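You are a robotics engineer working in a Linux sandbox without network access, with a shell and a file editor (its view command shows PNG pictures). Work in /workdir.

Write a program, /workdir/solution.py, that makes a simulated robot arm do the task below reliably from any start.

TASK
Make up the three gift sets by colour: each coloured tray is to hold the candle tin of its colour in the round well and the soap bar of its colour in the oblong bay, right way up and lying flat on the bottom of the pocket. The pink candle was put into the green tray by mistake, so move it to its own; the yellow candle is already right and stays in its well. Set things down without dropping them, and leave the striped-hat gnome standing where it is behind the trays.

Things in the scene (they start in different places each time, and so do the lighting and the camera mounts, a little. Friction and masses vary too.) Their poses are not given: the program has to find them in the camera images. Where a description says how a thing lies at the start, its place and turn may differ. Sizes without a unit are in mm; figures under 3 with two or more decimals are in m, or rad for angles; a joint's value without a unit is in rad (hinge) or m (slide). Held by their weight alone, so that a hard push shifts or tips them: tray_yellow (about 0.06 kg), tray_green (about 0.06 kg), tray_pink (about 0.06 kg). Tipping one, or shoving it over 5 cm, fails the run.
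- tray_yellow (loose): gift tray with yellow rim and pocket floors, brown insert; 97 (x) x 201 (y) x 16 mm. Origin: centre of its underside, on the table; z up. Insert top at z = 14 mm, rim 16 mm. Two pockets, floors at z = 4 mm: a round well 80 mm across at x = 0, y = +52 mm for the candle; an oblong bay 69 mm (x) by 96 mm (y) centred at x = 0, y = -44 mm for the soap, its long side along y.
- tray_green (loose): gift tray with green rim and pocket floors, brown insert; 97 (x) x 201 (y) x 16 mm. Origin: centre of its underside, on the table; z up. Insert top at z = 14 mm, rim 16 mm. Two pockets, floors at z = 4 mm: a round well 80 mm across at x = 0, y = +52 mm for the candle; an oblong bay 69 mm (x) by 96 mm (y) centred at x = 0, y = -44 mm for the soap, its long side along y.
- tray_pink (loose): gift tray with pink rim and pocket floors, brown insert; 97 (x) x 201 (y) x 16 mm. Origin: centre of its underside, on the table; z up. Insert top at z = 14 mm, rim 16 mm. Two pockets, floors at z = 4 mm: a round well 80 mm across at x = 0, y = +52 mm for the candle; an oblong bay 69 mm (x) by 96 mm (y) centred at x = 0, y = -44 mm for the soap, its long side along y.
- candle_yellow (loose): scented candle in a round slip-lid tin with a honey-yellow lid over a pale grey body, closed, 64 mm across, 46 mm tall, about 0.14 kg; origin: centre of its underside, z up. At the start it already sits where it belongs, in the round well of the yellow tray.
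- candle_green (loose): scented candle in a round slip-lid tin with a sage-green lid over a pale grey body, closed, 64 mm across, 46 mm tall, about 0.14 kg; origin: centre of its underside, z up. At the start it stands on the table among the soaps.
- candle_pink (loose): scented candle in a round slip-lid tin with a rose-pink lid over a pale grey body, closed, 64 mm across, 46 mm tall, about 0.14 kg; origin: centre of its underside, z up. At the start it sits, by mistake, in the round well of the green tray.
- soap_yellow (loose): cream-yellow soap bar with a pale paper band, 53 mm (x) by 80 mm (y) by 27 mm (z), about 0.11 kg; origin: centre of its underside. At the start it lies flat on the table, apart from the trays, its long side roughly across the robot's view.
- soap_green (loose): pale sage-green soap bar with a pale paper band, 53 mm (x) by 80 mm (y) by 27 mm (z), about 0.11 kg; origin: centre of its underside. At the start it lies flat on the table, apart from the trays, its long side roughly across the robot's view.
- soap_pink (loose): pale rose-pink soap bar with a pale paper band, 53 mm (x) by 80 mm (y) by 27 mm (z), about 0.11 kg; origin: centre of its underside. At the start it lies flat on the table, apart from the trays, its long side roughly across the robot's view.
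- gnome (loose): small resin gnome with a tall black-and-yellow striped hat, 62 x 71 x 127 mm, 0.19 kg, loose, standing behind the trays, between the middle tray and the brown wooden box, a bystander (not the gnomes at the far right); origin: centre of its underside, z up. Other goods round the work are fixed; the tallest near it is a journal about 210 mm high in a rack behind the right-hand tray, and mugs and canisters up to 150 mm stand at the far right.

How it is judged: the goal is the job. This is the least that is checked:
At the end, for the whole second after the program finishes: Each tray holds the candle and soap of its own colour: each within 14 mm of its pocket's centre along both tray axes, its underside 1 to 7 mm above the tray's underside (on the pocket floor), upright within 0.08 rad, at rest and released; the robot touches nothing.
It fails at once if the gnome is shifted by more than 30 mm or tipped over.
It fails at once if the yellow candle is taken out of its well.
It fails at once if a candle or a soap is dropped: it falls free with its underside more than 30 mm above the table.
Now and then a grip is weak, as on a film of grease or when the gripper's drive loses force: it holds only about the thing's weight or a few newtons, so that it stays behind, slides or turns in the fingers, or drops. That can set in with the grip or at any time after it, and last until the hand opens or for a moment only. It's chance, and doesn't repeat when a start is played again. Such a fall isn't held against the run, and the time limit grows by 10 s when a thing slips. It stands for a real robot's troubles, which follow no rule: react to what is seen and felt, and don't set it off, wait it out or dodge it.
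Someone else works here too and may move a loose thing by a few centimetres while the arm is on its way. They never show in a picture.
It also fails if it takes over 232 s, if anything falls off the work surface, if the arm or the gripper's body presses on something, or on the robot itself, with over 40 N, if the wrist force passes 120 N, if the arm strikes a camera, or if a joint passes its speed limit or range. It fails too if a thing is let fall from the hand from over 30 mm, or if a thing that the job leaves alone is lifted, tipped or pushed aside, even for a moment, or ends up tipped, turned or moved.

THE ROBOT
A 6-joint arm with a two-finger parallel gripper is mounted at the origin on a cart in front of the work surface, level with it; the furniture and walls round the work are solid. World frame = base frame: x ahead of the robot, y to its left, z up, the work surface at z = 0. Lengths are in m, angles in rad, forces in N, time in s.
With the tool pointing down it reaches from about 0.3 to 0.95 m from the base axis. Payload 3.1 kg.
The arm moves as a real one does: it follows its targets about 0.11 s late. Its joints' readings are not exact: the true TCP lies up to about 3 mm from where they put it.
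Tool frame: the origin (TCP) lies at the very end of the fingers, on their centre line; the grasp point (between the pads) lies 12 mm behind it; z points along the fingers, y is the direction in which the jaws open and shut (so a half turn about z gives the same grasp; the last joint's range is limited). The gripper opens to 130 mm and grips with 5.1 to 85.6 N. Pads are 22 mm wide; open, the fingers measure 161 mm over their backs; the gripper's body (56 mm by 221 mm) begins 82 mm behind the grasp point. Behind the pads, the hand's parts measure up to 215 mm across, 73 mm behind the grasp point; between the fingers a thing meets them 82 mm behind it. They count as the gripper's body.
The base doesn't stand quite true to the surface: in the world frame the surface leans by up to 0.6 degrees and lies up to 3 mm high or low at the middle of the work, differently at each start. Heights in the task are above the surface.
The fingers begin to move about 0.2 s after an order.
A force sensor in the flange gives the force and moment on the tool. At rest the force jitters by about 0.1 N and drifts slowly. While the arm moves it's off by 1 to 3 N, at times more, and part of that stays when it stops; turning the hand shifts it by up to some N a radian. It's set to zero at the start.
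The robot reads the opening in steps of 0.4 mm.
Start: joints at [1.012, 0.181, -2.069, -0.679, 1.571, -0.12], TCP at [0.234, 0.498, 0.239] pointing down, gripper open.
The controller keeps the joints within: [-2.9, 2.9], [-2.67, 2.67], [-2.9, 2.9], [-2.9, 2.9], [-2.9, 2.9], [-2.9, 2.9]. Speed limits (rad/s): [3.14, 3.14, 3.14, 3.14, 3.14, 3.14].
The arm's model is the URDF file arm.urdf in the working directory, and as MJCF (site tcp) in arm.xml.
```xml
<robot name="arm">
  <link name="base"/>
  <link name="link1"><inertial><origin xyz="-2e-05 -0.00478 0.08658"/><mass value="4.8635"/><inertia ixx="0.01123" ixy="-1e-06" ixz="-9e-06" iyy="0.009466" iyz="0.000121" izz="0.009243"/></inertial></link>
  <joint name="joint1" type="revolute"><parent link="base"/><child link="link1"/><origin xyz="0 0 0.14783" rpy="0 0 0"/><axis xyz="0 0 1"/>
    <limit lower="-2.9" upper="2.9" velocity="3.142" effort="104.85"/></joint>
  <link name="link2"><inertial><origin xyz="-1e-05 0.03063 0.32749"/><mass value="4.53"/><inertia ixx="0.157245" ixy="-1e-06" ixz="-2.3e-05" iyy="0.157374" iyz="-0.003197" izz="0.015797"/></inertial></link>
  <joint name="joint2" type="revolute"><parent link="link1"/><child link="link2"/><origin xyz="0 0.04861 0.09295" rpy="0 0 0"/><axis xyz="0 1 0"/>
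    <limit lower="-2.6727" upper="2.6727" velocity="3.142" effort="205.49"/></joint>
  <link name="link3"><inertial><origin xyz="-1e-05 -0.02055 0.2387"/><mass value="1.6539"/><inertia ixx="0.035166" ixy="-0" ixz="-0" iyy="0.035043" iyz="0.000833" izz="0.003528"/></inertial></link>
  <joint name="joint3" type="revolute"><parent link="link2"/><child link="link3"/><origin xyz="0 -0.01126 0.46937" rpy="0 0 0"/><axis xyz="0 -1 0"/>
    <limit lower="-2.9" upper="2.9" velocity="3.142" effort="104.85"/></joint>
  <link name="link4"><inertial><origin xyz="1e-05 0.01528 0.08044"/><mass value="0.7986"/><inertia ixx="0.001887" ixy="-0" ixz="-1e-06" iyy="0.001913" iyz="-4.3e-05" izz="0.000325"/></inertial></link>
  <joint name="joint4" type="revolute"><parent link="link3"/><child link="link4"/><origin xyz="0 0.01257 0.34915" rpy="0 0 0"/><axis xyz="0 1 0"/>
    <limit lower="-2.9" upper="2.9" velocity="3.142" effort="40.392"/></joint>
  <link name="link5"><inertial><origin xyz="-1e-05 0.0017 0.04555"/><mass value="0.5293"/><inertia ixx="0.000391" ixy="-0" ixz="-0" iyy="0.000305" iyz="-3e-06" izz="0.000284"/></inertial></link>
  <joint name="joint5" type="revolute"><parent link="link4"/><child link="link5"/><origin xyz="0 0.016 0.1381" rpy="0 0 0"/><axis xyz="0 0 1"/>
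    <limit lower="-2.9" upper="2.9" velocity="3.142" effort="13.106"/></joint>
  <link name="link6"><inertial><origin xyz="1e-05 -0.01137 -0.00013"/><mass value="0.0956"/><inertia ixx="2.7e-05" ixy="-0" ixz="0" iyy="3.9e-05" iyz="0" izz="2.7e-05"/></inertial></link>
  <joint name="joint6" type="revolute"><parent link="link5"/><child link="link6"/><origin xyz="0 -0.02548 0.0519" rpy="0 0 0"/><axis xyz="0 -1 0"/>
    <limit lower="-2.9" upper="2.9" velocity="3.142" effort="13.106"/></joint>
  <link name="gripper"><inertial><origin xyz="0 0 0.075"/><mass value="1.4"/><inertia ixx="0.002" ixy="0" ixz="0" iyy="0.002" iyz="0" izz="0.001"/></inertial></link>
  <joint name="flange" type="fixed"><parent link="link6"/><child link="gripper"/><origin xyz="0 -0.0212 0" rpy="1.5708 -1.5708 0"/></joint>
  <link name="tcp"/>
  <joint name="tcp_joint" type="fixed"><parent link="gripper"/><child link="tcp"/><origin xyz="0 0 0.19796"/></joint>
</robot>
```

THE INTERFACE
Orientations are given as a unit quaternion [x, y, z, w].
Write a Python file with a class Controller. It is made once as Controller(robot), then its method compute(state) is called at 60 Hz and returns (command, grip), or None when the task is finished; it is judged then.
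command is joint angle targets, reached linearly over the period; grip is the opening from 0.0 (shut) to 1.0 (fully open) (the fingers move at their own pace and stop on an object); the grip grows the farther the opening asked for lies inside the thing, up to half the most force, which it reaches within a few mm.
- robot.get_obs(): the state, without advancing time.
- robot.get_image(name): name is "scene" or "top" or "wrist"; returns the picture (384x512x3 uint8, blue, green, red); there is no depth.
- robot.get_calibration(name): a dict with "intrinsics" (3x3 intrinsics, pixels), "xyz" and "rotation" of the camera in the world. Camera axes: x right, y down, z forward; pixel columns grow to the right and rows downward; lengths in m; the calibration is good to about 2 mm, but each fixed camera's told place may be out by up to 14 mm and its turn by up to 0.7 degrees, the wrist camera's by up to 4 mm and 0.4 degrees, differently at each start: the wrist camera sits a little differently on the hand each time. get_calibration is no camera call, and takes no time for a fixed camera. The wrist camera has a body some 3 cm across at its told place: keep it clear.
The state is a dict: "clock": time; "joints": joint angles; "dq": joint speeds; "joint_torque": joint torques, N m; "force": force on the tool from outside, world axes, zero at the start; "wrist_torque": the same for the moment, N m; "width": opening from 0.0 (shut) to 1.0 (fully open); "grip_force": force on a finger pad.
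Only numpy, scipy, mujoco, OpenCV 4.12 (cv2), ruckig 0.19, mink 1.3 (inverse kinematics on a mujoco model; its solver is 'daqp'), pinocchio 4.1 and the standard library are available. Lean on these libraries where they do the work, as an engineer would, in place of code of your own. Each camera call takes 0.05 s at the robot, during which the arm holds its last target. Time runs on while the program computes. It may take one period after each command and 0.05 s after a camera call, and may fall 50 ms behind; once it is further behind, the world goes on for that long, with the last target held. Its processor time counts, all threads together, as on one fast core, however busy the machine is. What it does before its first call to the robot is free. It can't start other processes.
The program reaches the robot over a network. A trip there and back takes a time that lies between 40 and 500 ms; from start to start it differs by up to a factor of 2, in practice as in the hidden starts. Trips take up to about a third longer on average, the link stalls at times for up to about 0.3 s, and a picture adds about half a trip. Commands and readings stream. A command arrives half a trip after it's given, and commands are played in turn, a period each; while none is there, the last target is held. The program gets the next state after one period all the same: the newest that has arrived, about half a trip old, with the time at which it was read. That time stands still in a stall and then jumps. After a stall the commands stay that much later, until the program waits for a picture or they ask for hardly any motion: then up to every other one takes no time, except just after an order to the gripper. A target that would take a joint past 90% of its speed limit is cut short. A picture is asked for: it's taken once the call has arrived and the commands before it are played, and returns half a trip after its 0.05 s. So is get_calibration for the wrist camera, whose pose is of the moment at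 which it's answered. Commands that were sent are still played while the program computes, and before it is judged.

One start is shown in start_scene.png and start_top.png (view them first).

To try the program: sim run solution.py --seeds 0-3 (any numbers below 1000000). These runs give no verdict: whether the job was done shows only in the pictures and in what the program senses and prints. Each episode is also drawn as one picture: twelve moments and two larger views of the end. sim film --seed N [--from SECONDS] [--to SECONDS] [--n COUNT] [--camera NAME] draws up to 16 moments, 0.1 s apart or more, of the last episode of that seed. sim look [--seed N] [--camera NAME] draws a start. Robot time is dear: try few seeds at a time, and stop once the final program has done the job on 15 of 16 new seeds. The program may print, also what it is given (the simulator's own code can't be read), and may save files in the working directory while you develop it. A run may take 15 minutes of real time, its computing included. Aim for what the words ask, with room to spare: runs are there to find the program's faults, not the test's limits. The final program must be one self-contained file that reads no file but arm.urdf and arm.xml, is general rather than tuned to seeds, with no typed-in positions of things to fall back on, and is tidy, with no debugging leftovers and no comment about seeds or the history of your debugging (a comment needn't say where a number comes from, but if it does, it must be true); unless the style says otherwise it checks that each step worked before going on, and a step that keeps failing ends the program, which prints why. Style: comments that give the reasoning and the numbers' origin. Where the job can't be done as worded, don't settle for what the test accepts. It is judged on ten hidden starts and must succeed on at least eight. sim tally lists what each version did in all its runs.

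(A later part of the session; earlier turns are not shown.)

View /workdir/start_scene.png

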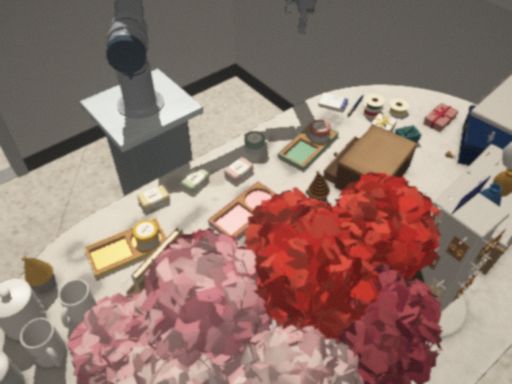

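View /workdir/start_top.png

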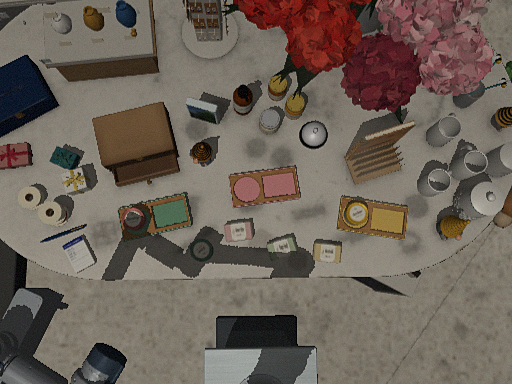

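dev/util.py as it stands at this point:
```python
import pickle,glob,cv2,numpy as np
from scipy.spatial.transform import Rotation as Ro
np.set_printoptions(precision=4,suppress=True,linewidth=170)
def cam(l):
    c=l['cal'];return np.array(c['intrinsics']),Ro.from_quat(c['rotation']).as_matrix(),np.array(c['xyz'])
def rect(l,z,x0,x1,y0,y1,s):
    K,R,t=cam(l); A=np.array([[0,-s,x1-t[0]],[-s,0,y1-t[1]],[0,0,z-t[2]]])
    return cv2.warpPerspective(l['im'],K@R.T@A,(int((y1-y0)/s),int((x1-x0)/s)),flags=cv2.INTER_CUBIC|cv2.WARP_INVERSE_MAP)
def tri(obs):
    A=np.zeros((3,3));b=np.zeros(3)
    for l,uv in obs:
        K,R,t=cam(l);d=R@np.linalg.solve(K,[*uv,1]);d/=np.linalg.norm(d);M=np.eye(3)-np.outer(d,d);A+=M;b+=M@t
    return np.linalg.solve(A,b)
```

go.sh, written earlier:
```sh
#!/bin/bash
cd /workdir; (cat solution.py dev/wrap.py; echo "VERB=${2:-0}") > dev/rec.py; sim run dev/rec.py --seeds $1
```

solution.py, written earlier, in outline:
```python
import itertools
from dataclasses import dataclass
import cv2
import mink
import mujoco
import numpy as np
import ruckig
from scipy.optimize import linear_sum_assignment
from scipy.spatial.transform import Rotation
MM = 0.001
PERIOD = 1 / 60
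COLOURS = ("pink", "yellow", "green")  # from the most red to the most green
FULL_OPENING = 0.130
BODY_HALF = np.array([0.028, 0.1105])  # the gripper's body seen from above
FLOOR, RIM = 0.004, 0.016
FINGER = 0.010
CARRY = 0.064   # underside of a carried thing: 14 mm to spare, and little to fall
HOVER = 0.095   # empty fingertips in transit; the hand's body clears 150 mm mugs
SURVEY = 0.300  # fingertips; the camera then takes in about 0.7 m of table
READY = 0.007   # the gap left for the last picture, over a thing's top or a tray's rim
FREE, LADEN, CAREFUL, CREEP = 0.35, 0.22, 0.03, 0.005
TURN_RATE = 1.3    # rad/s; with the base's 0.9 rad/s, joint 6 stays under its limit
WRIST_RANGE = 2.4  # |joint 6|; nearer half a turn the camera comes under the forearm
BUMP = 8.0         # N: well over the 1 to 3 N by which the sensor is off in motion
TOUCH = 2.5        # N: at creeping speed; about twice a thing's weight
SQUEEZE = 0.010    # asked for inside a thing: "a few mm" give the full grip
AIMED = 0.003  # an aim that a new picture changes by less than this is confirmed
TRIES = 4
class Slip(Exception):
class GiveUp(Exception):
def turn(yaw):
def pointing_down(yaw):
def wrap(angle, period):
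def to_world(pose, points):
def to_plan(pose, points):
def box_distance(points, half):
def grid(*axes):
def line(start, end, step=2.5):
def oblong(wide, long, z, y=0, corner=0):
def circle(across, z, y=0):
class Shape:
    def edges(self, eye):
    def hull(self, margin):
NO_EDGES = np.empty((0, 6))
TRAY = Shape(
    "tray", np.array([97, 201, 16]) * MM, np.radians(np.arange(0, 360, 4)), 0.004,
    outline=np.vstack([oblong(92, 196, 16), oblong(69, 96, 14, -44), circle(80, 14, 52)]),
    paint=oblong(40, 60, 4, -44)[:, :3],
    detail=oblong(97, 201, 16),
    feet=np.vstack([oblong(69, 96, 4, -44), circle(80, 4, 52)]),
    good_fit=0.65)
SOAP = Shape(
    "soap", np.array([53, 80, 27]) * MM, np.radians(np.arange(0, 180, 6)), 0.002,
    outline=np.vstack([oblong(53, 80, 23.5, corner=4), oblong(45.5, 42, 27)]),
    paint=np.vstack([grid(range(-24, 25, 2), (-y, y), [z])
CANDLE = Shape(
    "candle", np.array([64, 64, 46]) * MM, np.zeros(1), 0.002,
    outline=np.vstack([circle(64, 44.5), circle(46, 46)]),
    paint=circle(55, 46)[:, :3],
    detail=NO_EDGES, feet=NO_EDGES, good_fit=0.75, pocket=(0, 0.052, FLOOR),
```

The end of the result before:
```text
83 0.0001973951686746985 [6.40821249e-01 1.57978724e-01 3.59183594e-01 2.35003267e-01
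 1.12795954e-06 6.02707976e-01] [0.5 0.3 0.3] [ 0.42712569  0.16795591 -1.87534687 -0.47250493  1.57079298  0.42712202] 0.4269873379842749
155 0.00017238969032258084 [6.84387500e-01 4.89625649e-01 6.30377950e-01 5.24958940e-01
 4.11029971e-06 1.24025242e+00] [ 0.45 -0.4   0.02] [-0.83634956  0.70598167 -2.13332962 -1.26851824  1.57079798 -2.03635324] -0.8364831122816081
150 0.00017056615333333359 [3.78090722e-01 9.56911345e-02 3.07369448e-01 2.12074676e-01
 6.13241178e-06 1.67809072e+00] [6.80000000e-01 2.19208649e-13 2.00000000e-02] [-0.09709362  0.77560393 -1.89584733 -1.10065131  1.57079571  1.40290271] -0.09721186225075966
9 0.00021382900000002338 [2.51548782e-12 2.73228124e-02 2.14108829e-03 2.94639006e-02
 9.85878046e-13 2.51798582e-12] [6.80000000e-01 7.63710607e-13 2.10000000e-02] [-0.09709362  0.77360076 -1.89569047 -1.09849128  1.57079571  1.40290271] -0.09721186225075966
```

```bash
cd /workdir; time dev/go.sh 4 1
```

```text
seed 4: ran (63.37 s, 1.94 s of it while the program computed)
  peaks (forces smoothed over 0.04 s; joint_speed as a share of its limit): {'wrist_N': 19.0, 'joint_speed': 0.58}
  printed:
    [0.2] tray [(array([ 483.8, -305. ,   -0. ]), -0.268), (array([501.1, 366.8,  -0. ]), -0.04), (array([635.9,   1.5,  -0. ]), 0.02)]
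    [0.2] candle [(array([515.9, 416. ,   0. ]), 0.088), (array([ 489.9, -254.1,    0. ]), 0.636), (array([434.2,  63.6,   0. ]), -0.27)]
    [7.1] cam [  86.2   10.9 -177.4] [-2.1 -0.1 -2.9]
    [7.1]   track pink tray True q=0.88 seen=0.97 [14.5 -4.   0.4  0.6  0.  -0. ] dz=0.4
    [7.1]   track yellow tray True q=0.87 seen=1.00 [ 8.9 -1.9 -0.2  0.8 -0.   0. ] dz=-0.2
    [7.1]   track green tray True q=0.88 seen=1.00 [14.7 -9.   2.1  0.5 -0.   0. ] dz=2.1
    [7.1] soap [(array([ 407.1, -182.7,   -1.3]), -0.013), (array([477.1, -53. ,  -1.5]), 0.174), (array([403.7, 209.4,   8.8]), 0.106)]
    [7.1]   track pink candle True q=0.96 seen=1.00 [13.9 -8.1  4.2  0.   0.  -0. ] dz=-0.0
    [7.1]   track yellow candle True q=0.95 seen=1.00 [ 7.5 -3.   6.8  0.  -0.  -0. ] dz=0.0
    [7.1]   track green candle True q=0.96 seen=1.00 [12.  -5.9  1.9  0.   0.  -0. ] dz=-0.0
    [7.1] lean [-7.2  4.   4.9] by [[702.6 164.5]
     [866.6  40.5]
     [814.6 132.5]]
    [9.3]   track pink candle True q=0.96 seen=1.00 [-2.8  1.8  0.   0.  -0.  -0. ] dz=-0.0
    [9.3]   track green tray True q=0.86 seen=0.98 [-0.6 -0.5  0.7  0.   0.   0. ] dz=2.7
    [11.2]   track pink candle True q=0.82 seen=1.00 [ 0.2  0.5  0.  -0.   0.   0. ] dz=-0.0
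    [11.2]   track green tray True q=0.83 seen=0.96 [0.6 0.1 0.3 0.  0.  0. ] dz=3.1
    [14.0] picked pink candle yaw -30 w 62.9 m 11 h 24.0 crowd 0.0
    [17.7]   inhand q=0.83 [ 0.5  1.1  1.5 -0.3  1.  -0.1]
    [17.7]   track pink tray True q=0.95 seen=0.64 [ 0.4 -1.5  1.6  0.  -0.   0. ] dz=1.7
    [19.6]   inhand q=0.85 [ 0.4 -0.3  0.7  0.7 -0.   0.2]
    [19.6]   track pink tray True q=0.93 seen=0.53 [-0.2  0.2 -0.2  0.   0.  -0. ] dz=1.5
    [23.4] lower to 25.0 v0.005 reached=False at 27.0
    [25.5]   track pink tray True q=0.87 seen=0.88 [0.5 0.1 0.6 0.1 0.  0. ] dz=2.1
    [25.5]   track pink candle True q=0.90 seen=1.00 [  1.5  -0.2  -1.3 -45.4  -1.   -0.1] dz=-0.0
    [27.3]   track green candle True q=0.84 seen=1.00 [-2.4  0.1  0.   0.  -0.  -0. ] dz=-0.0
    [27.3]   track pink soap True q=0.91 seen=1.00 [ 0.6 -0.6  1.5  0.2 -0.  -0. ] dz=-1.2
    [27.3]   track yellow soap True q=0.77 seen=0.76 [-2.1 -9.9  5.6  3.4  4.9 -5.1] dz=11.6
    [29.4]   track green candle True q=0.86 seen=1.00 [ 0.5  0.5  0.  -0.   0.   0. ] dz=0.0
    [29.4]   track pink soap True q=0.91 seen=1.00 [ 0.4  0.6  0.5 -0.  -0.  -0. ] dz=-0.8
    [32.2] picked green candle yaw -0 w 61.5 m 11 h 24.0 crowd 0.0
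    [35.9]   inhand q=0.85 [ 0.2 -0.   0.8 -0.  -0.1  0.3]
    [35.9]   track green tray True q=0.93 seen=0.77 [ 0.2  0.  -0.1 -0.  -0.  -0. ] dz=2.9
    [35.9]   track green tray True q=0.94 seen=0.77 [ 0.  0.  0. -0.  0. -0.] dz=3.0
    [37.6]   inhand q=0.84 [-0.1 -0.  -0.3  0.3 -0.1  0. ]
    [37.6]   track green tray True q=0.92 seen=0.75 [-0.4 -0.1 -0.2  0.   0.   0. ] dz=2.8
    [37.6]   track green tray True q=0.93 seen=0.75 [-0. -0. -0. -0.  0.  0.] dz=2.8
    [41.4] lower to 27.5 v0.005 reached=False at 30.4
    [43.5]   track green tray True q=0.87 seen=0.98 [ 0.5 -0.1  0.5  0.  -0.  -0. ] dz=3.2
    [43.5]   track green candle True q=0.95 seen=1.00 [ 0.4  0.6 -2.6 -0.   0.2 -0.4] dz=0.0
    [45.5]   track pink soap True q=0.83 seen=1.00 [-0.9  0.4 -0.5 -0.1  0.   0. ] dz=-1.3
    [47.5]   track pink soap True q=0.83 seen=1.00 [0.6 1.1 0.4 0.1 0.  0. ] dz=-0.9
    [49.9] picked pink soap yaw -85 w 52.3 m 11 h 14.0 crowd 0.0
    [52.9]   inhand q=0.82 [-0.3 -0.1  0.7 -0.2  0.6  0.8]
    [52.9]   track pink tray False q=0.59 seen=0.25 [0. 0. 0. 0. 0. 0.] dz=2.1
    [53.9]   inhand q=0.84 [ 1.2 -4.   4.9 -0.5 -3.3 -1.9]
    [53.9]   track pink tray False q=0.56 seen=0.25 [0. 0. 0. 0. 0. 0.] dz=2.1
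    [55.4]   inhand q=0.87 [ 0.4 -1.6  2.1  0.5 -1.4 -0. ]
    [55.4]   track pink tray False q=0.60 seen=0.25 [0. 0. 0. 0. 0. 0.] dz=2.1
    [56.6]   inhand q=0.93 [-0.  -0.8  1.1 -0.  -0.6  0.2]
    [56.6]   track pink tray False q=0.58 seen=0.25 [0. 0. 0. 0. 0. 0.] dz=2.1
    [57.9]   inhand q=0.82 [ 0.  -0.4  0.8  0.  -0.5 -0. ]
    [57.9]   track pink tray False q=0.59 seen=0.26 [0. 0. 0. 0. 0. 0.] dz=2.1
    [59.0]   inhand q=0.83 [-0.2 -0.4  0.4  0.1 -0.4  0.3]
    [59.0]   track pink tray False q=0.60 seen=0.26 [0. 0. 0. 0. 0. 0.] dz=2.1
    [60.1]   inhand q=0.80 [-0.  -0.2  0.1 -0.  -0.3 -0.3]
    [60.1]   track pink tray False q=0.59 seen=0.26 [0. 0. 0. 0. 0. 0.] dz=2.1
    [61.2]   inhand q=0.74 [ 0.   0.2 -0.1  0.   0.4 -0.1]
    [61.2]   track pink tray False q=0.59 seen=0.26 [0. 0. 0. 0. 0. 0.] dz=2.1
    Stopped: the pink tray can't be made out; still holding the pink soap.
    [61.7] final pink candle [ 1.1 -0.2] 2.1 
    [61.7] final yellow candle [ 3.9 -2.2] 7.0 
    [61.7] final green candle [-0.1  0.7] 1.0 
    [61.7] final pink soap [0.  0.2] 67.5 0.0
    [61.7] final yellow soap [ -74.5 -139.3] 14.6 -3.0
    [61.7] final green soap [-93.  175.1] -4.6 7.6
    dev/data/run_21572543.pkl
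seed 4 drawn, picture: /workdir/pics/film_2_4.png
1 run

real	1m37.296s
user	0m0.037s
sys	0m0.012s
```

```bash
cd /workdir; cat > dev/show.py <<'E'
import sys; sys.path[:0]=['dev','.']
from util import *
import solution as S
from types import SimpleNamespace as N
SH=dict(tray=S.TRAY,soap=S.SOAP,candle=S.CANDLE)
def load(n): return pickle.load(open(n if '/' in n else f'dev/data/run_{n}.pkl','rb'))
def view(R,i):
    t,ph,K,cr,cp=R['photos'][i]; cp=R['photos'][-1][4]
    return S.Arm.wrist_view(N(intrinsics=K,camera_rotation=cr,camera_position=cp),*ph)
def plot(R,t0,t1,name='m2.png'):
    L=np.array(R['log']); L=L[(L[:,0]>=t0)&(L[:,0]<=t1)]; W=1600; rows=[]
    for lab,cols,k in(('z mm',(3,7),1e3),('F',(8,9,10),1),('width',(11,13),1),('grip',(12,),1)):
        im=np.full((250,W,3),255,np.uint8); Y=L[:,cols]*k; lo,hi=Y.min()-.1,Y.max()+.1
        for g in np.linspace(lo,hi,6): y=int(240-(g-lo)/(hi-lo)*230); cv2.line(im,(0,y),(W,y),(220,)*3); cv2.putText(im,f'{g:.1f}',(0,y),0,.45,(0,0,0))
        for g in np.arange(np.ceil(t0),t1,max(1,round((t1-t0)/30))): x=int((g-t0)/(t1-t0)*W); cv2.line(im,(x,0),(x,250),(220,)*3); cv2.putText(im,f'{g:.0f}',(x,248),0,.45,(0,0,0))
        for j,c in zip(range(len(cols)),((200,0,0),(0,160,0),(0,0,220))): cv2.polylines(im,[np.c_[(L[:,0]-t0)/(t1-t0)*W,240-(Y[:,j]-lo)/(hi-lo)*230].astype(np.int32)],False,c)
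        cv2.putText(im,lab,(60,20),0,.6,(0,0,0)); rows.append(im)
    cv2.imwrite(name,np.vstack(rows))
if __name__=='__main__':
    R=load(sys.argv[1]); t0,t1=map(float,sys.argv[2:4]); out=[]
    for i,p in enumerate(R['photos']):
        if t0<=p[0]<=t1:
            v=view(R,i); o=(v.image*(.75+.25*v.clear[...,None])).astype(np.uint8)
            for k,n,c,pose,ok,q,_ in R['fits']:
                if k==i:
                    for u in v.project(S.to_world(pose,SH[n].outline[::2,:3])): cv2.circle(o,tuple(np.round(u).astype(int)),0,(255,0,0) if ok else (0,0,255),-1)
            cv2.putText(o,f'{i} {p[0]:.1f}',(5,370),0,.7,(255,255,255)); out.append(o[:,:])
    out=out[:16]; n=4 if len(out)>9 else 3
    while len(out)%n: out.append(out[0]*0)
    cv2.imwrite('m.png',np.vstack([np.hstack(out[i:i+n]) for i in range(0,len(out),n)]))
    plot(R,*(map(float,sys.argv[4:6]) if len(sys.argv)>4 else (t0,t1)))
E
python dev/show.py 21572543 0 55.5 30 62
```

View /workdir/m.png

View /workdir/m2.png

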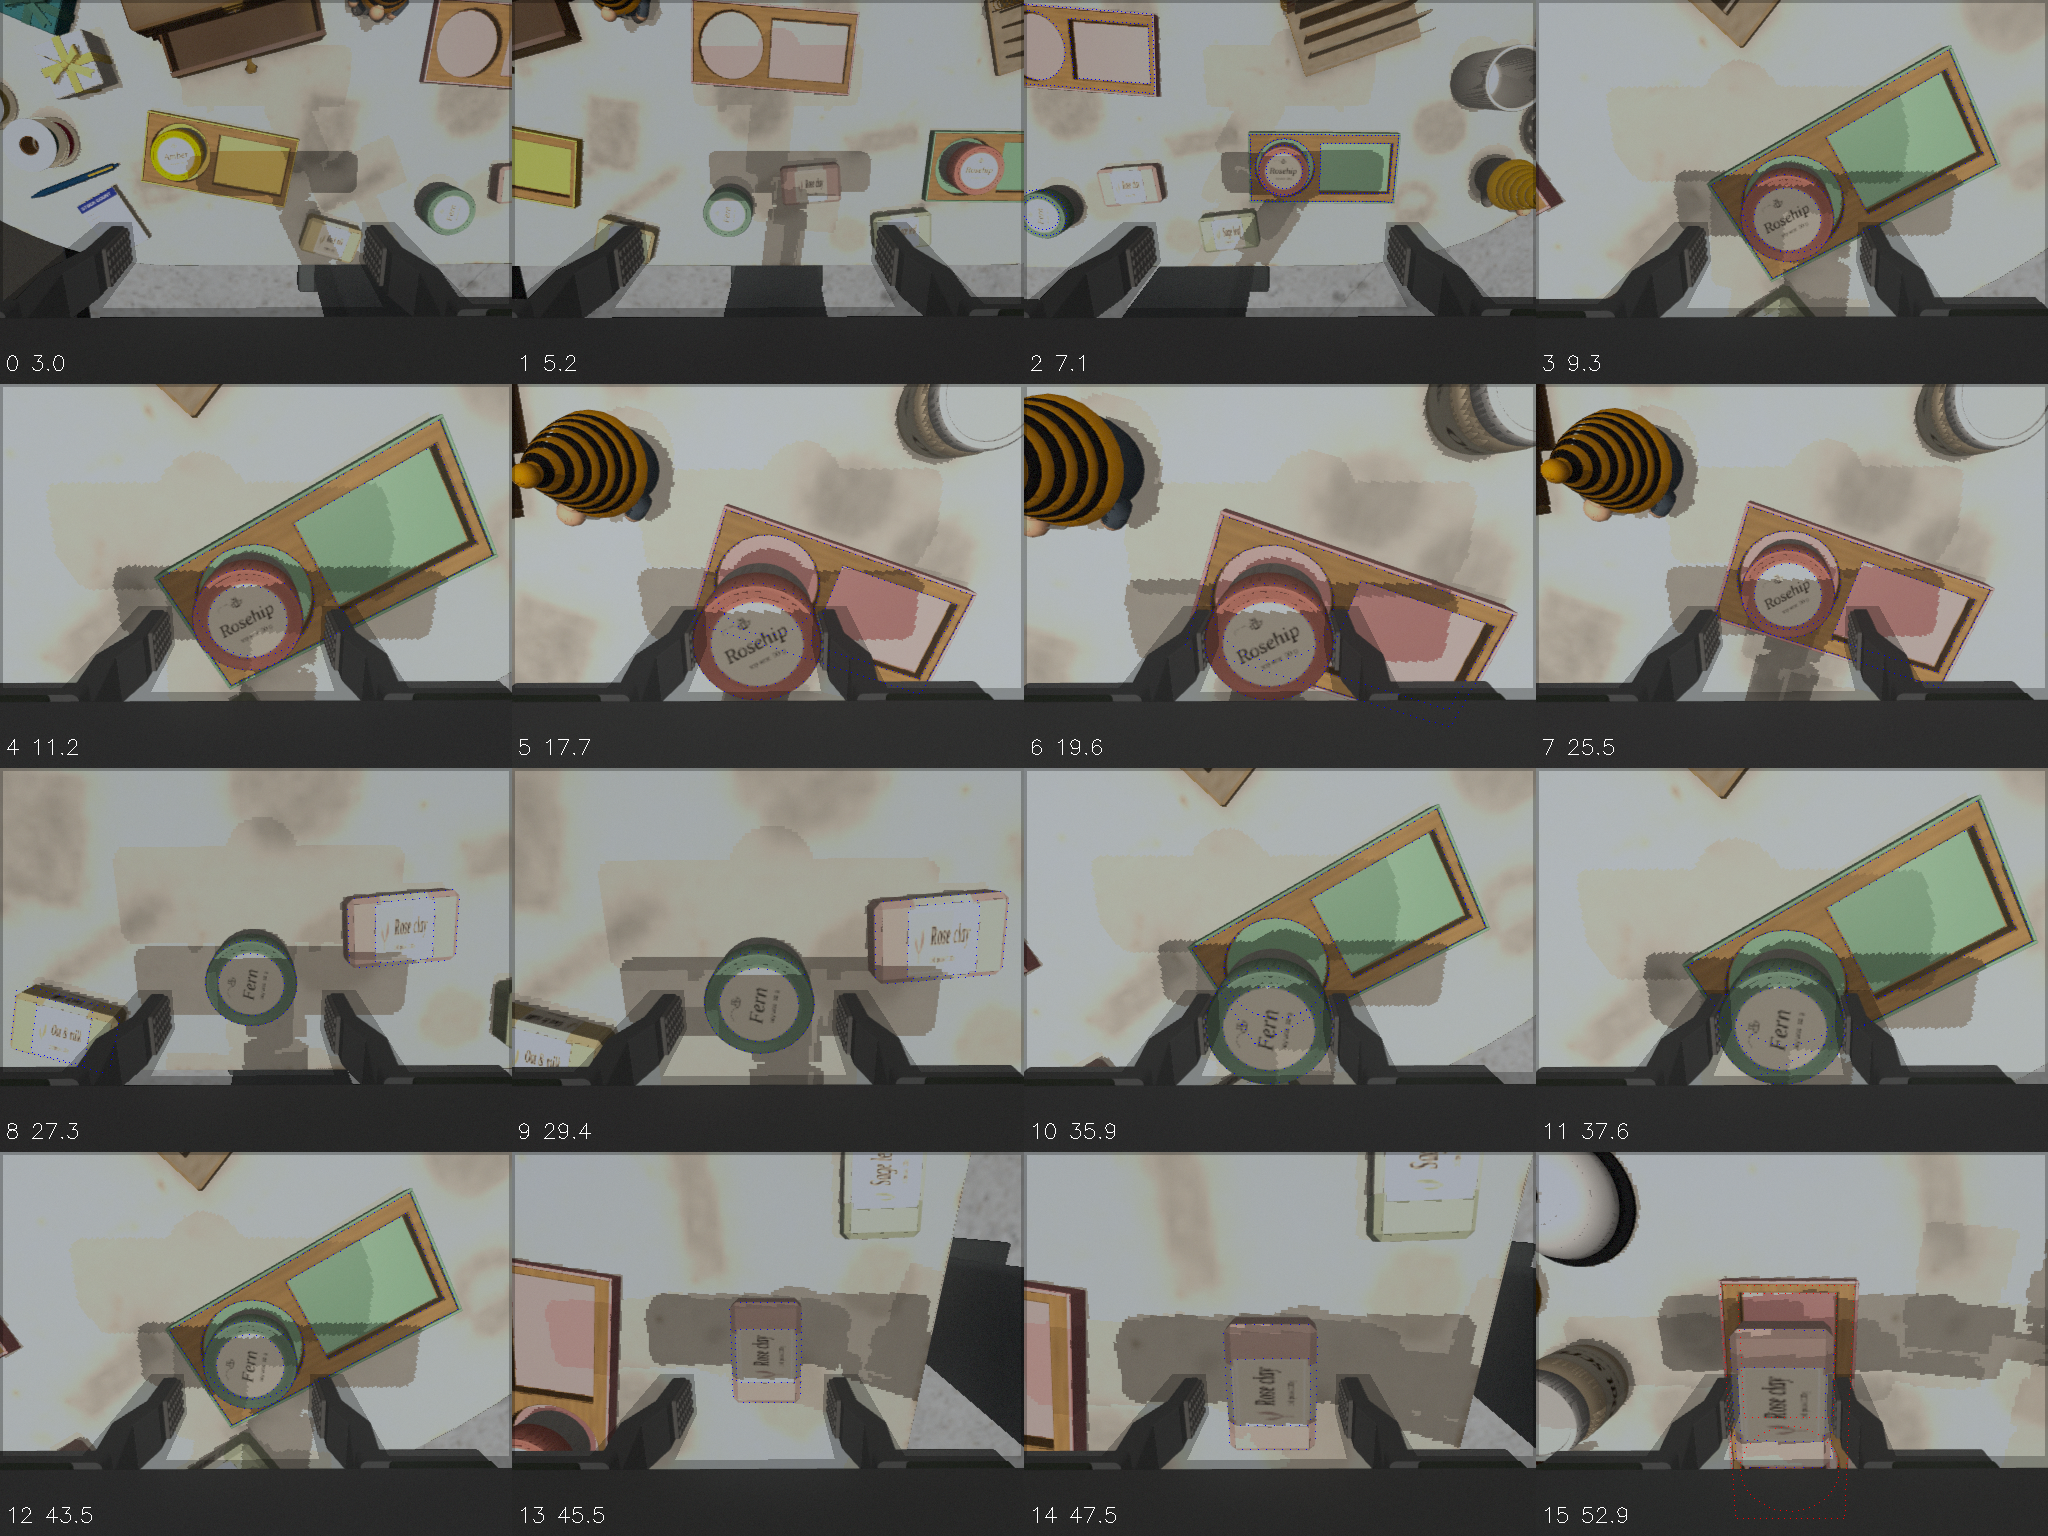

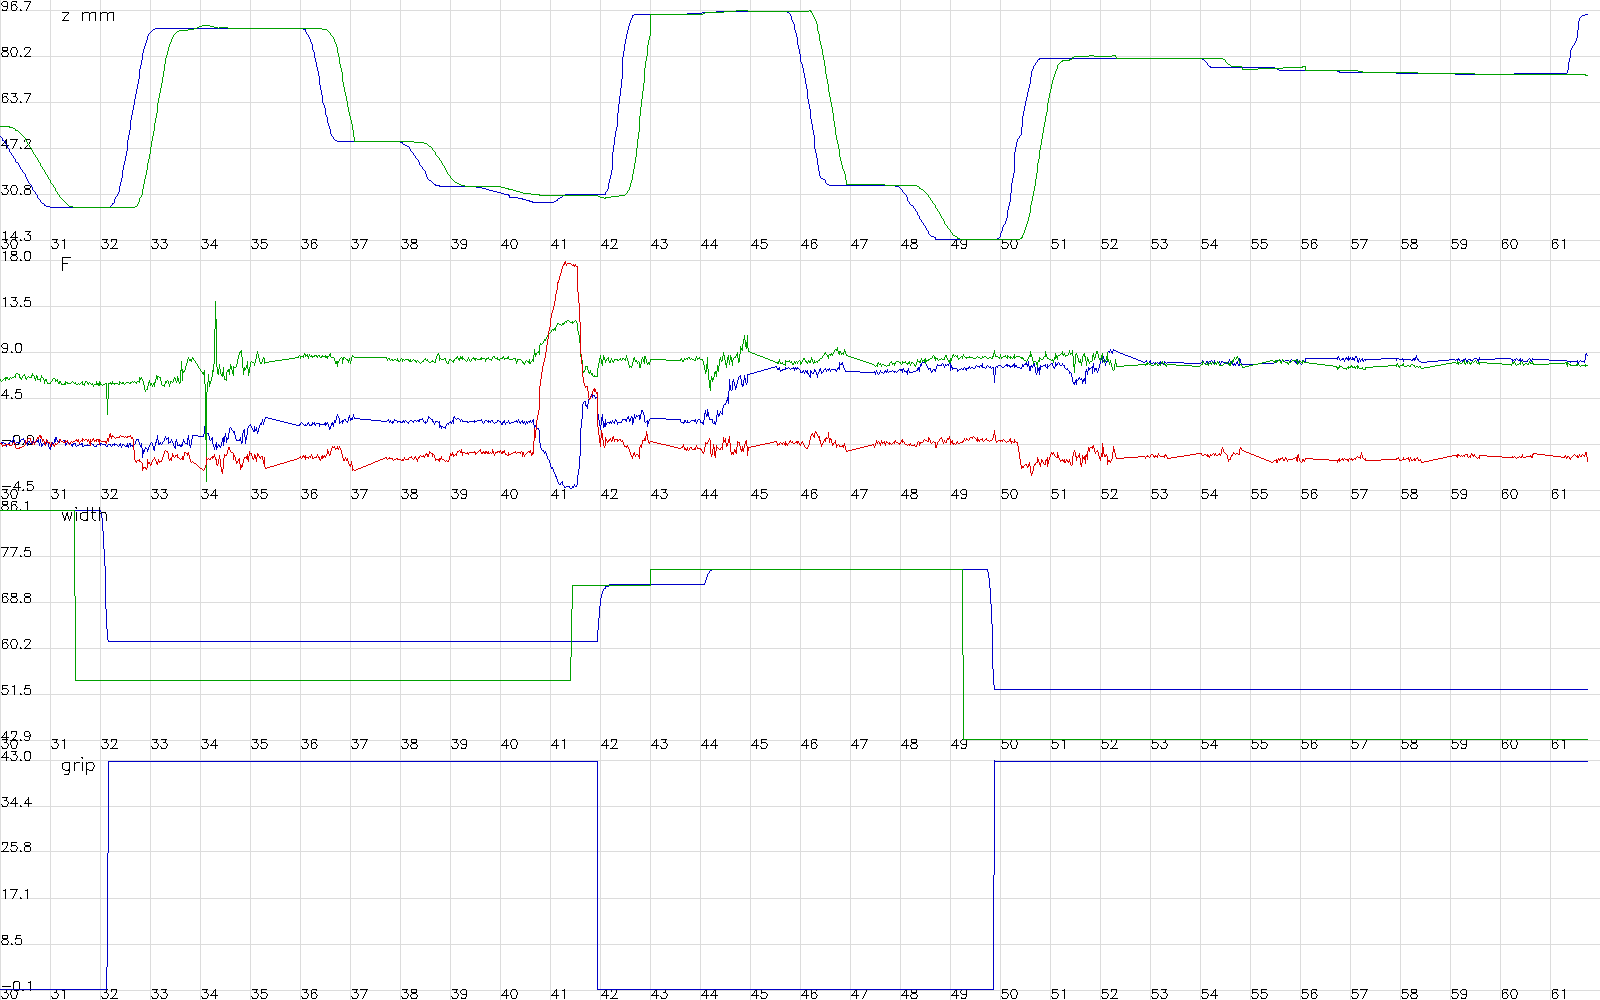

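```bash
cd /workdir; cat > dev/t_s.py <<'E'
from show import *
R=load('21572543'); out=[]
for k,n,c,pose,ok,q,sn in R['fits']:
    if n=='soap': print(k,c,(pose*[1e3,1e3,1e3,57.3,57.3,57.3]).round(1),round(q,2),sn,R['photos'][k][1][2][2])
def crop(i,pose,k=6):
    v=view(R,i); c=v.project(S.to_world(pose,np.array([0,0,.027]))); x,y=(c-[60,80]).astype(int); x=max(x,0)
    o=cv2.resize(np.clip(v.image[y:y+160,x:x+120]*1.4,0,255).astype(np.uint8),None,fx=k,fy=k,interpolation=cv2.INTER_CUBIC)
    for u in v.project(S.to_world(pose,np.vstack([S.SOAP.outline,S.SOAP.detail])[::2,:3])): cv2.circle(o,tuple(np.round((u-[x,y]+.5)*k-.5).astype(int)),1,(255,0,0),-1)
    return o
F=[f for f in R['fits'] if f[1]=='soap']
g=lambda k:[f[3] for f in F if f[0]==k][0]
cv2.imwrite('m.png',np.vstack([np.hstack([crop(14,g(14)),crop(15,g(15)),crop(18,g(18))]),np.hstack([crop(0,np.array([.4037,.2094,.0088,np.radians(163),0,0])),crop(8,[f[3] for f in F if f[0]==8][1]),crop(22,g(22))])]))
E
python dev/t_s.py
```

View /workdir/m.png

```text
8 pink [477.7 -53.6   0.    5.1  -0.   -0. ] 0.91 1.0 0.097190986811967
8 yellow [401.6 199.4  14.4 166.    4.9  -5.1] 0.77 0.7559725 0.097190986811967
9 pink [478.1 -53.    0.5   5.1  -0.   -0. ] 0.91 1.0 0.05510314971179309
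13 pink [477.3 -52.6  -0.1   5.    0.    0. ] 0.83 1.0 0.09632870405475458
14 pink [477.9 -51.6   0.4   5.1   0.    0. ] 0.83 1.0 0.03406634005209097
15 pink [647.5 -47.7  65.9  -4.4   0.6   0.8] 0.82 -1 0.07930397002303097
16 pink [649.  -51.6  70.9  -4.6  -2.7  -1.1] 0.84 -1 0.07930868896743326
17 pink [648.3 -49.2  69.7  -3.7  -4.1  -1.1] 0.87 -1 0.07543427941712844
18 pink [647.8 -48.4  69.7  -4.2  -4.7  -0.9] 0.93 -1 0.07515586939988458
19 pink [647.9 -48.   69.7  -4.2  -5.3  -1. ] 0.82 -1 0.07416841103414945
20 pink [647.7 -48.   69.7  -4.1  -5.6  -0.7] 0.83 -1 0.07382357905321385
21 pink [647.8 -47.8  69.6  -4.2  -5.9  -1. ] 0.8 -1 0.07342734936348852
22 pink [647.9 -47.4  69.7  -4.2  -5.6  -1. ] 0.74 -1 0.07342841325523719
```

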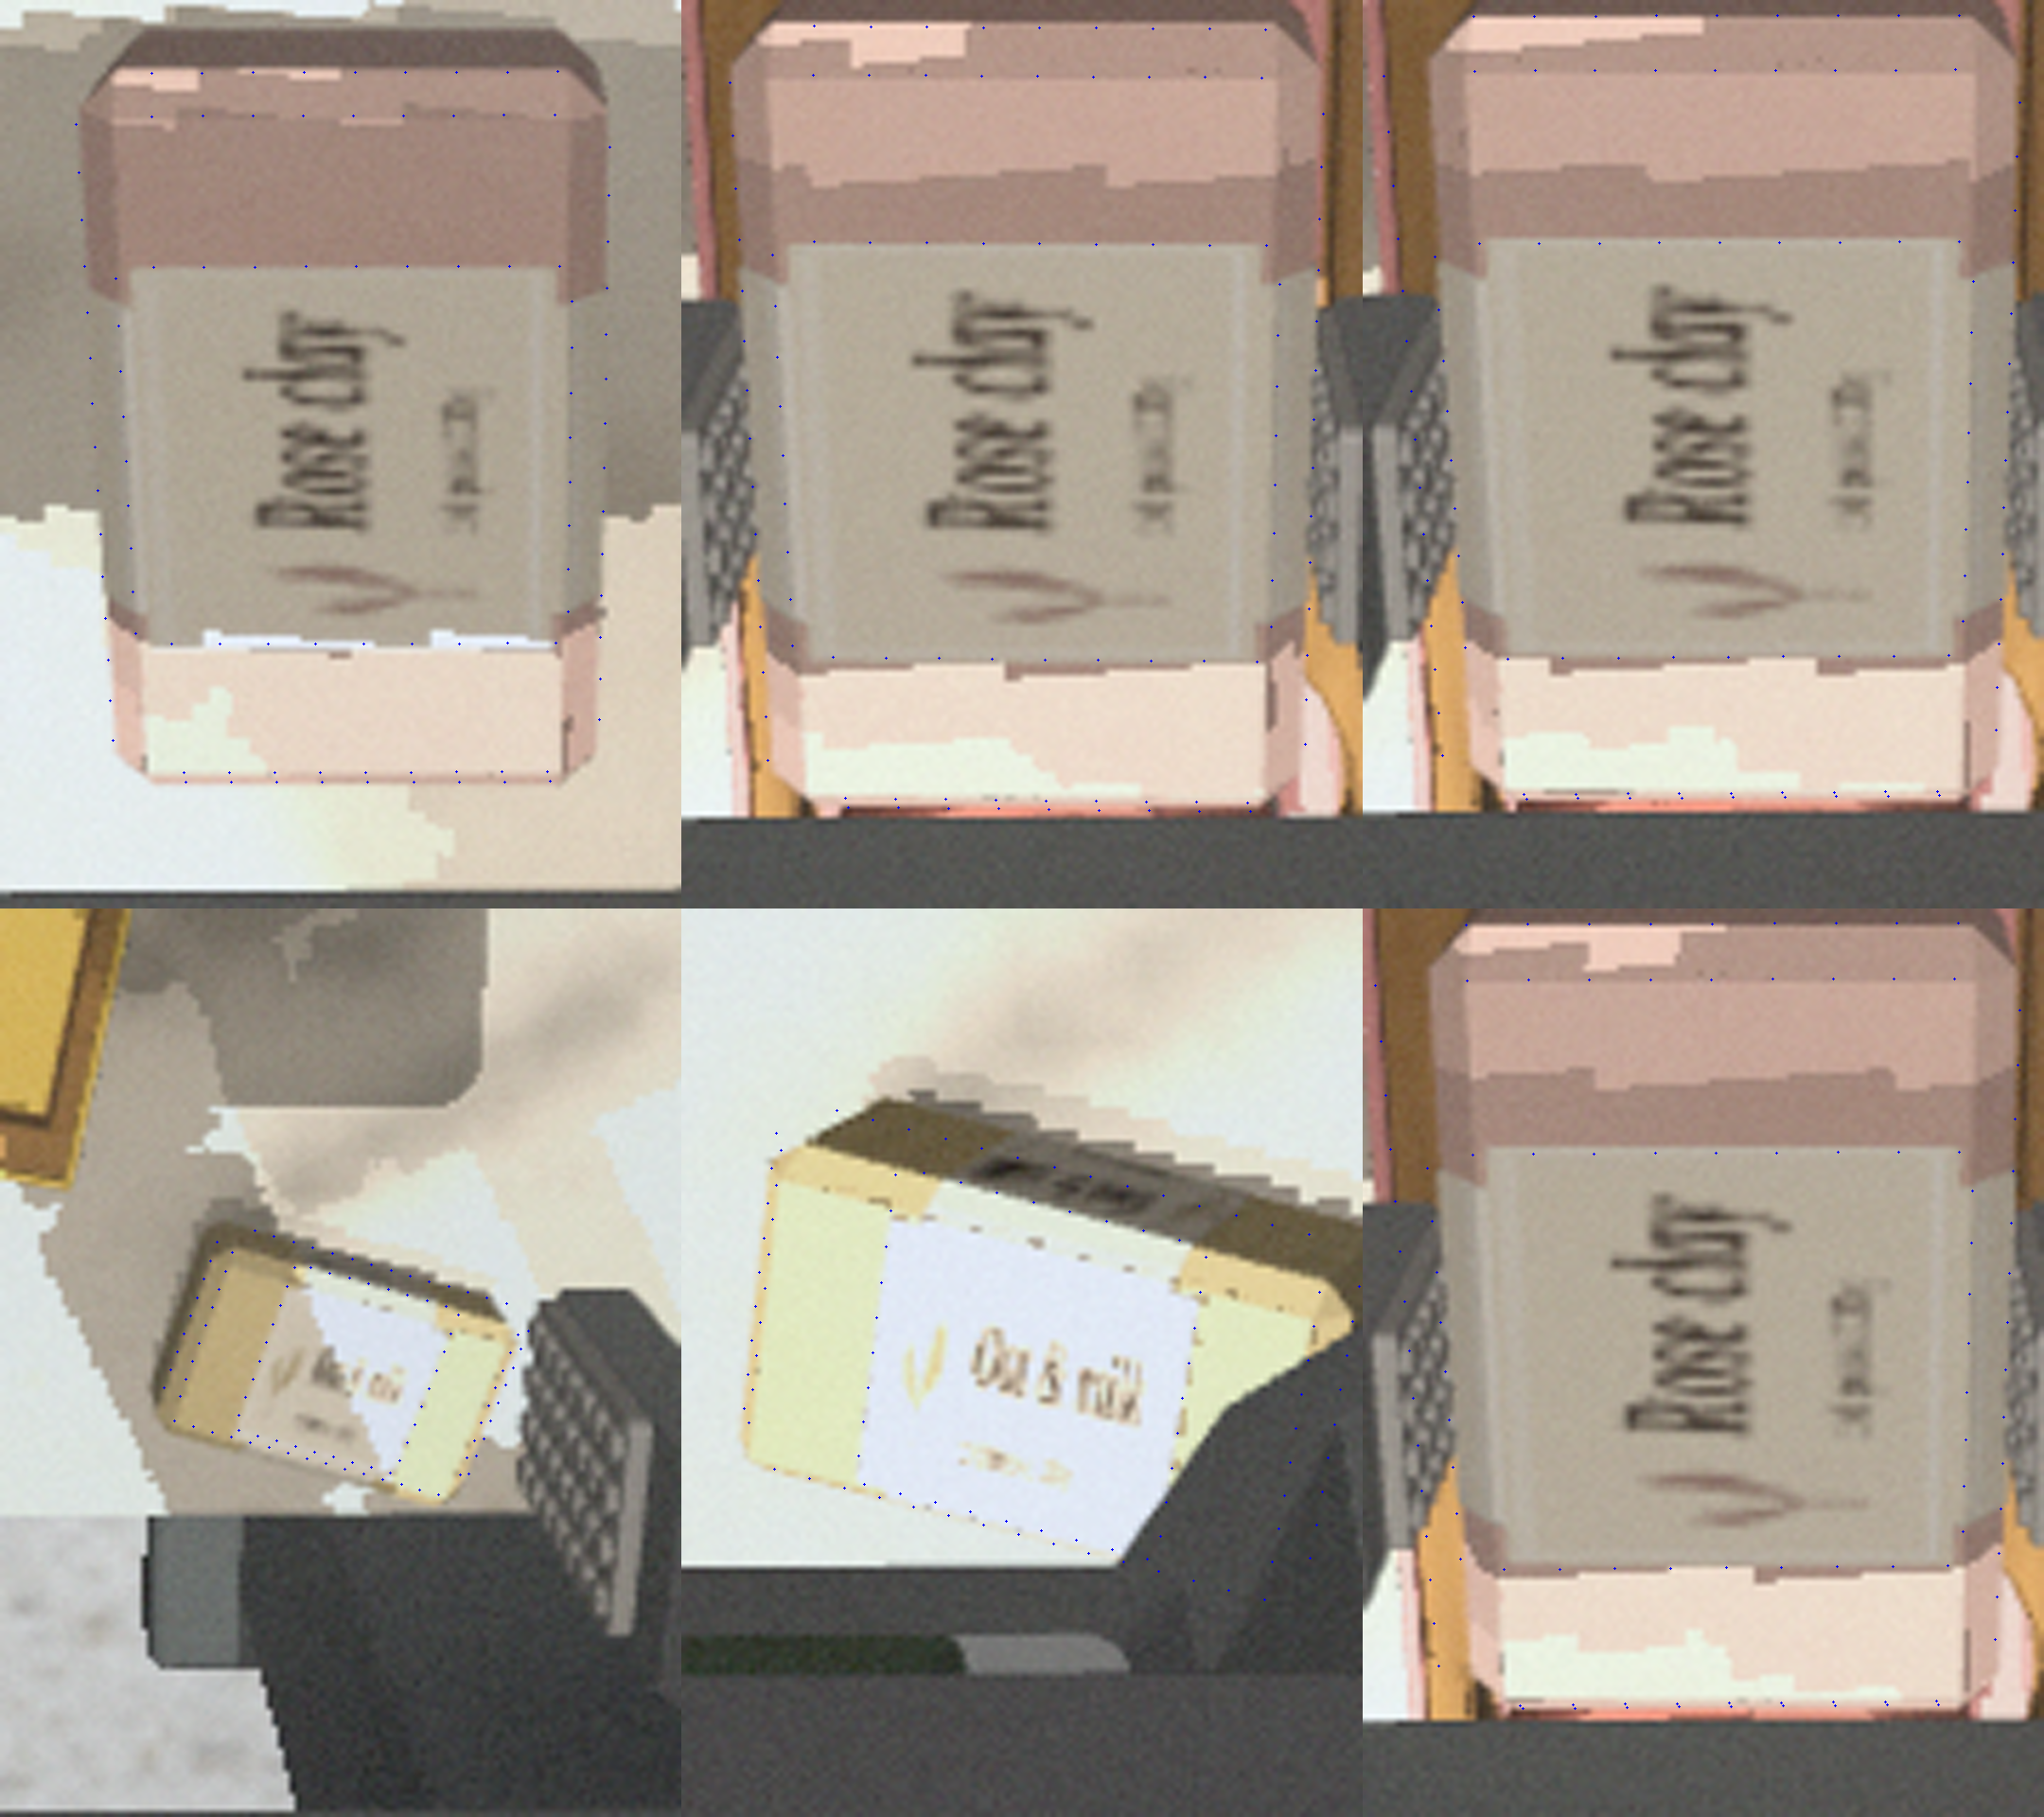

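```bash
cd /workdir; cat > dev/t_d.py <<'E'
from show import *
R=load('21572543')
def resid(v,pose,e):
    P=S.to_world(pose,e[:,:3]); n=np.cross(e[:,3:],[0,0,1])@S.turn(pose[3]).T
    s=np.arange(-2,2.01,.1); pr=S.sample(v.log,v.project(P[:,None]+s[:,None]*1e-3*n[:,None]))
    ok=S.sample(v.clear,v.project(P))>.99
    if ok.sum()<4: return np.nan
    g=np.linalg.norm(pr[ok,4:]-pr[ok,:-4],axis=2); g=(g/(g.max(1,keepdims=True)+.02)).mean(0); return s[2:-2][g.argmax()]
for k,n,c,pose,ok,q,sn in R['fits']:
    v=view(R,k)
    if n=='soap' and k in(8,9,13,14,15) and c=='pink':
        o={}
        for name,a,l,z in(('shoulder x',26.5,(24,35),23.5),('top x',22.75,(24,35),27),('label x',22.75,(-18,18),27)):
            o[name]=[a+resid(v,pose,np.vstack([S.line((s*a,s*l[0],z),(s*a,s*l[1],z),1),S.line((s*a,-s*l[1],z),(s*a,-s*l[0],z),1)])) for s in(1,-1)]
        for name,b,z in(('shoulder y',40,23.5),('top y',36.5,27),('label y',21,27)):
            o[name]=[b+resid(v,pose,S.line((s*20,s*b,z),(-s*20,s*b,z),1)) for s in(1,-1)]
        print(k,{a:np.round(b,1).tolist() for a,b in o.items()})
    if n=='candle' and k>2:
        print(k,c,[[round(d/2+float(resid(v,pose,e)),1) for e in np.array_split(S.circle(d,z),4)] for d,z in((64,44.5),(46,46))])
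def crop(i,pose,k=6):
    v=view(R,i); c=v.project(S.to_world(pose,np.array([0,0,.04]))); x,y=(c-[75,80]).astype(int); x=max(x,0)
    o=cv2.resize(np.clip(v.image[y:y+160,x:x+150]*1.4,0,255).astype(np.uint8),None,fx=k,fy=k,interpolation=cv2.INTER_CUBIC)
    for u in v.project(S.to_world(pose,S.CANDLE.outline[::2,:3])): cv2.circle(o,tuple(np.round((u-[x,y]+.5)*k-.5).astype(int)),2,(255,0,0),-1)
    return o
g=lambda k:[f[3] for f in R['fits'] if f[0]==k and f[1]=='candle'][0]
cv2.imwrite('m.png',np.hstack([crop(4,g(4)),crop(10,g(10))]))
E
python dev/t_d.py
```

View /workdir/m.png

```text
3 pink [[31.8, 32.3, 31.8, 31.4], [23.2, 22.9, 23.1, 23.4]]
4 pink [[32.0, 32.2, 31.9, 31.7], [23.2, 22.8, 23.1, 23.8]]
5 pink [[31.3, 32.2, 32.2, 30.7], [23.1, 22.9, 22.9, 23.2]]
6 pink [[31.0, 32.1, 32.2, 30.5], [23.1, 22.9, 22.9, 22.9]]
7 pink [[31.4, 31.8, 32.2, 31.4], [23.5, 22.9, 22.8, 23.2]]
8 green [[32.3, 32.2, 32.2, 31.2], [23.3, 22.5, 22.7, 23.3]]
8 {'shoulder x': [26.2, 26.2], 'top x': [22.2, 22.4], 'label x': [22.2, 22.7], 'shoulder y': [40.6, 40.1], 'top y': [36.3, 38.2], 'label y': [20.8, 21.3]}
9 green [[32.3, 32.4, 32.2, 30.8], [23.1, 22.9, 22.8, 23.1]]
9 {'shoulder x': [26.2, 26.2], 'top x': [22.2, 24.6], 'label x': [22.2, 22.7], 'shoulder y': [40.5, 40.0], 'top y': [36.2, 37.8], 'label y': [20.9, 21.4]}
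10 green [[30.4, 32.2, 32.2, 30.3], [22.9, 22.8, 22.9, 22.8]]
11 green [[30.6, 32.3, 32.2, 30.5], [23.0, 22.8, 22.9, 22.9]]
12 green [[31.6, 32.4, 32.1, 31.5], [23.4, 22.6, 23.1, 23.5]]
13 {'shoulder x': [26.1, 26.3], 'top x': [22.4, 22.0], 'label x': [22.4, 22.4], 'shoulder y': [40.4, 40.6], 'top y': [38.3, 36.0], 'label y': [20.7, 21.2]}
14 {'shoulder x': [26.2, 26.2], 'top x': [22.4, 22.2], 'label x': [22.5, 22.5], 'shoulder y': [40.1, 40.4], 'top y': [37.8, 36.2], 'label y': [20.1, 21.0]}
15 {'shoulder x': [26.4, 26.6], 'top x': [22.4, 22.4], 'label x': [22.5, 22.2], 'shoulder y': [nan, 40.5], 'top y': [nan, 36.2], 'label y': [22.2, 21.0]}
```

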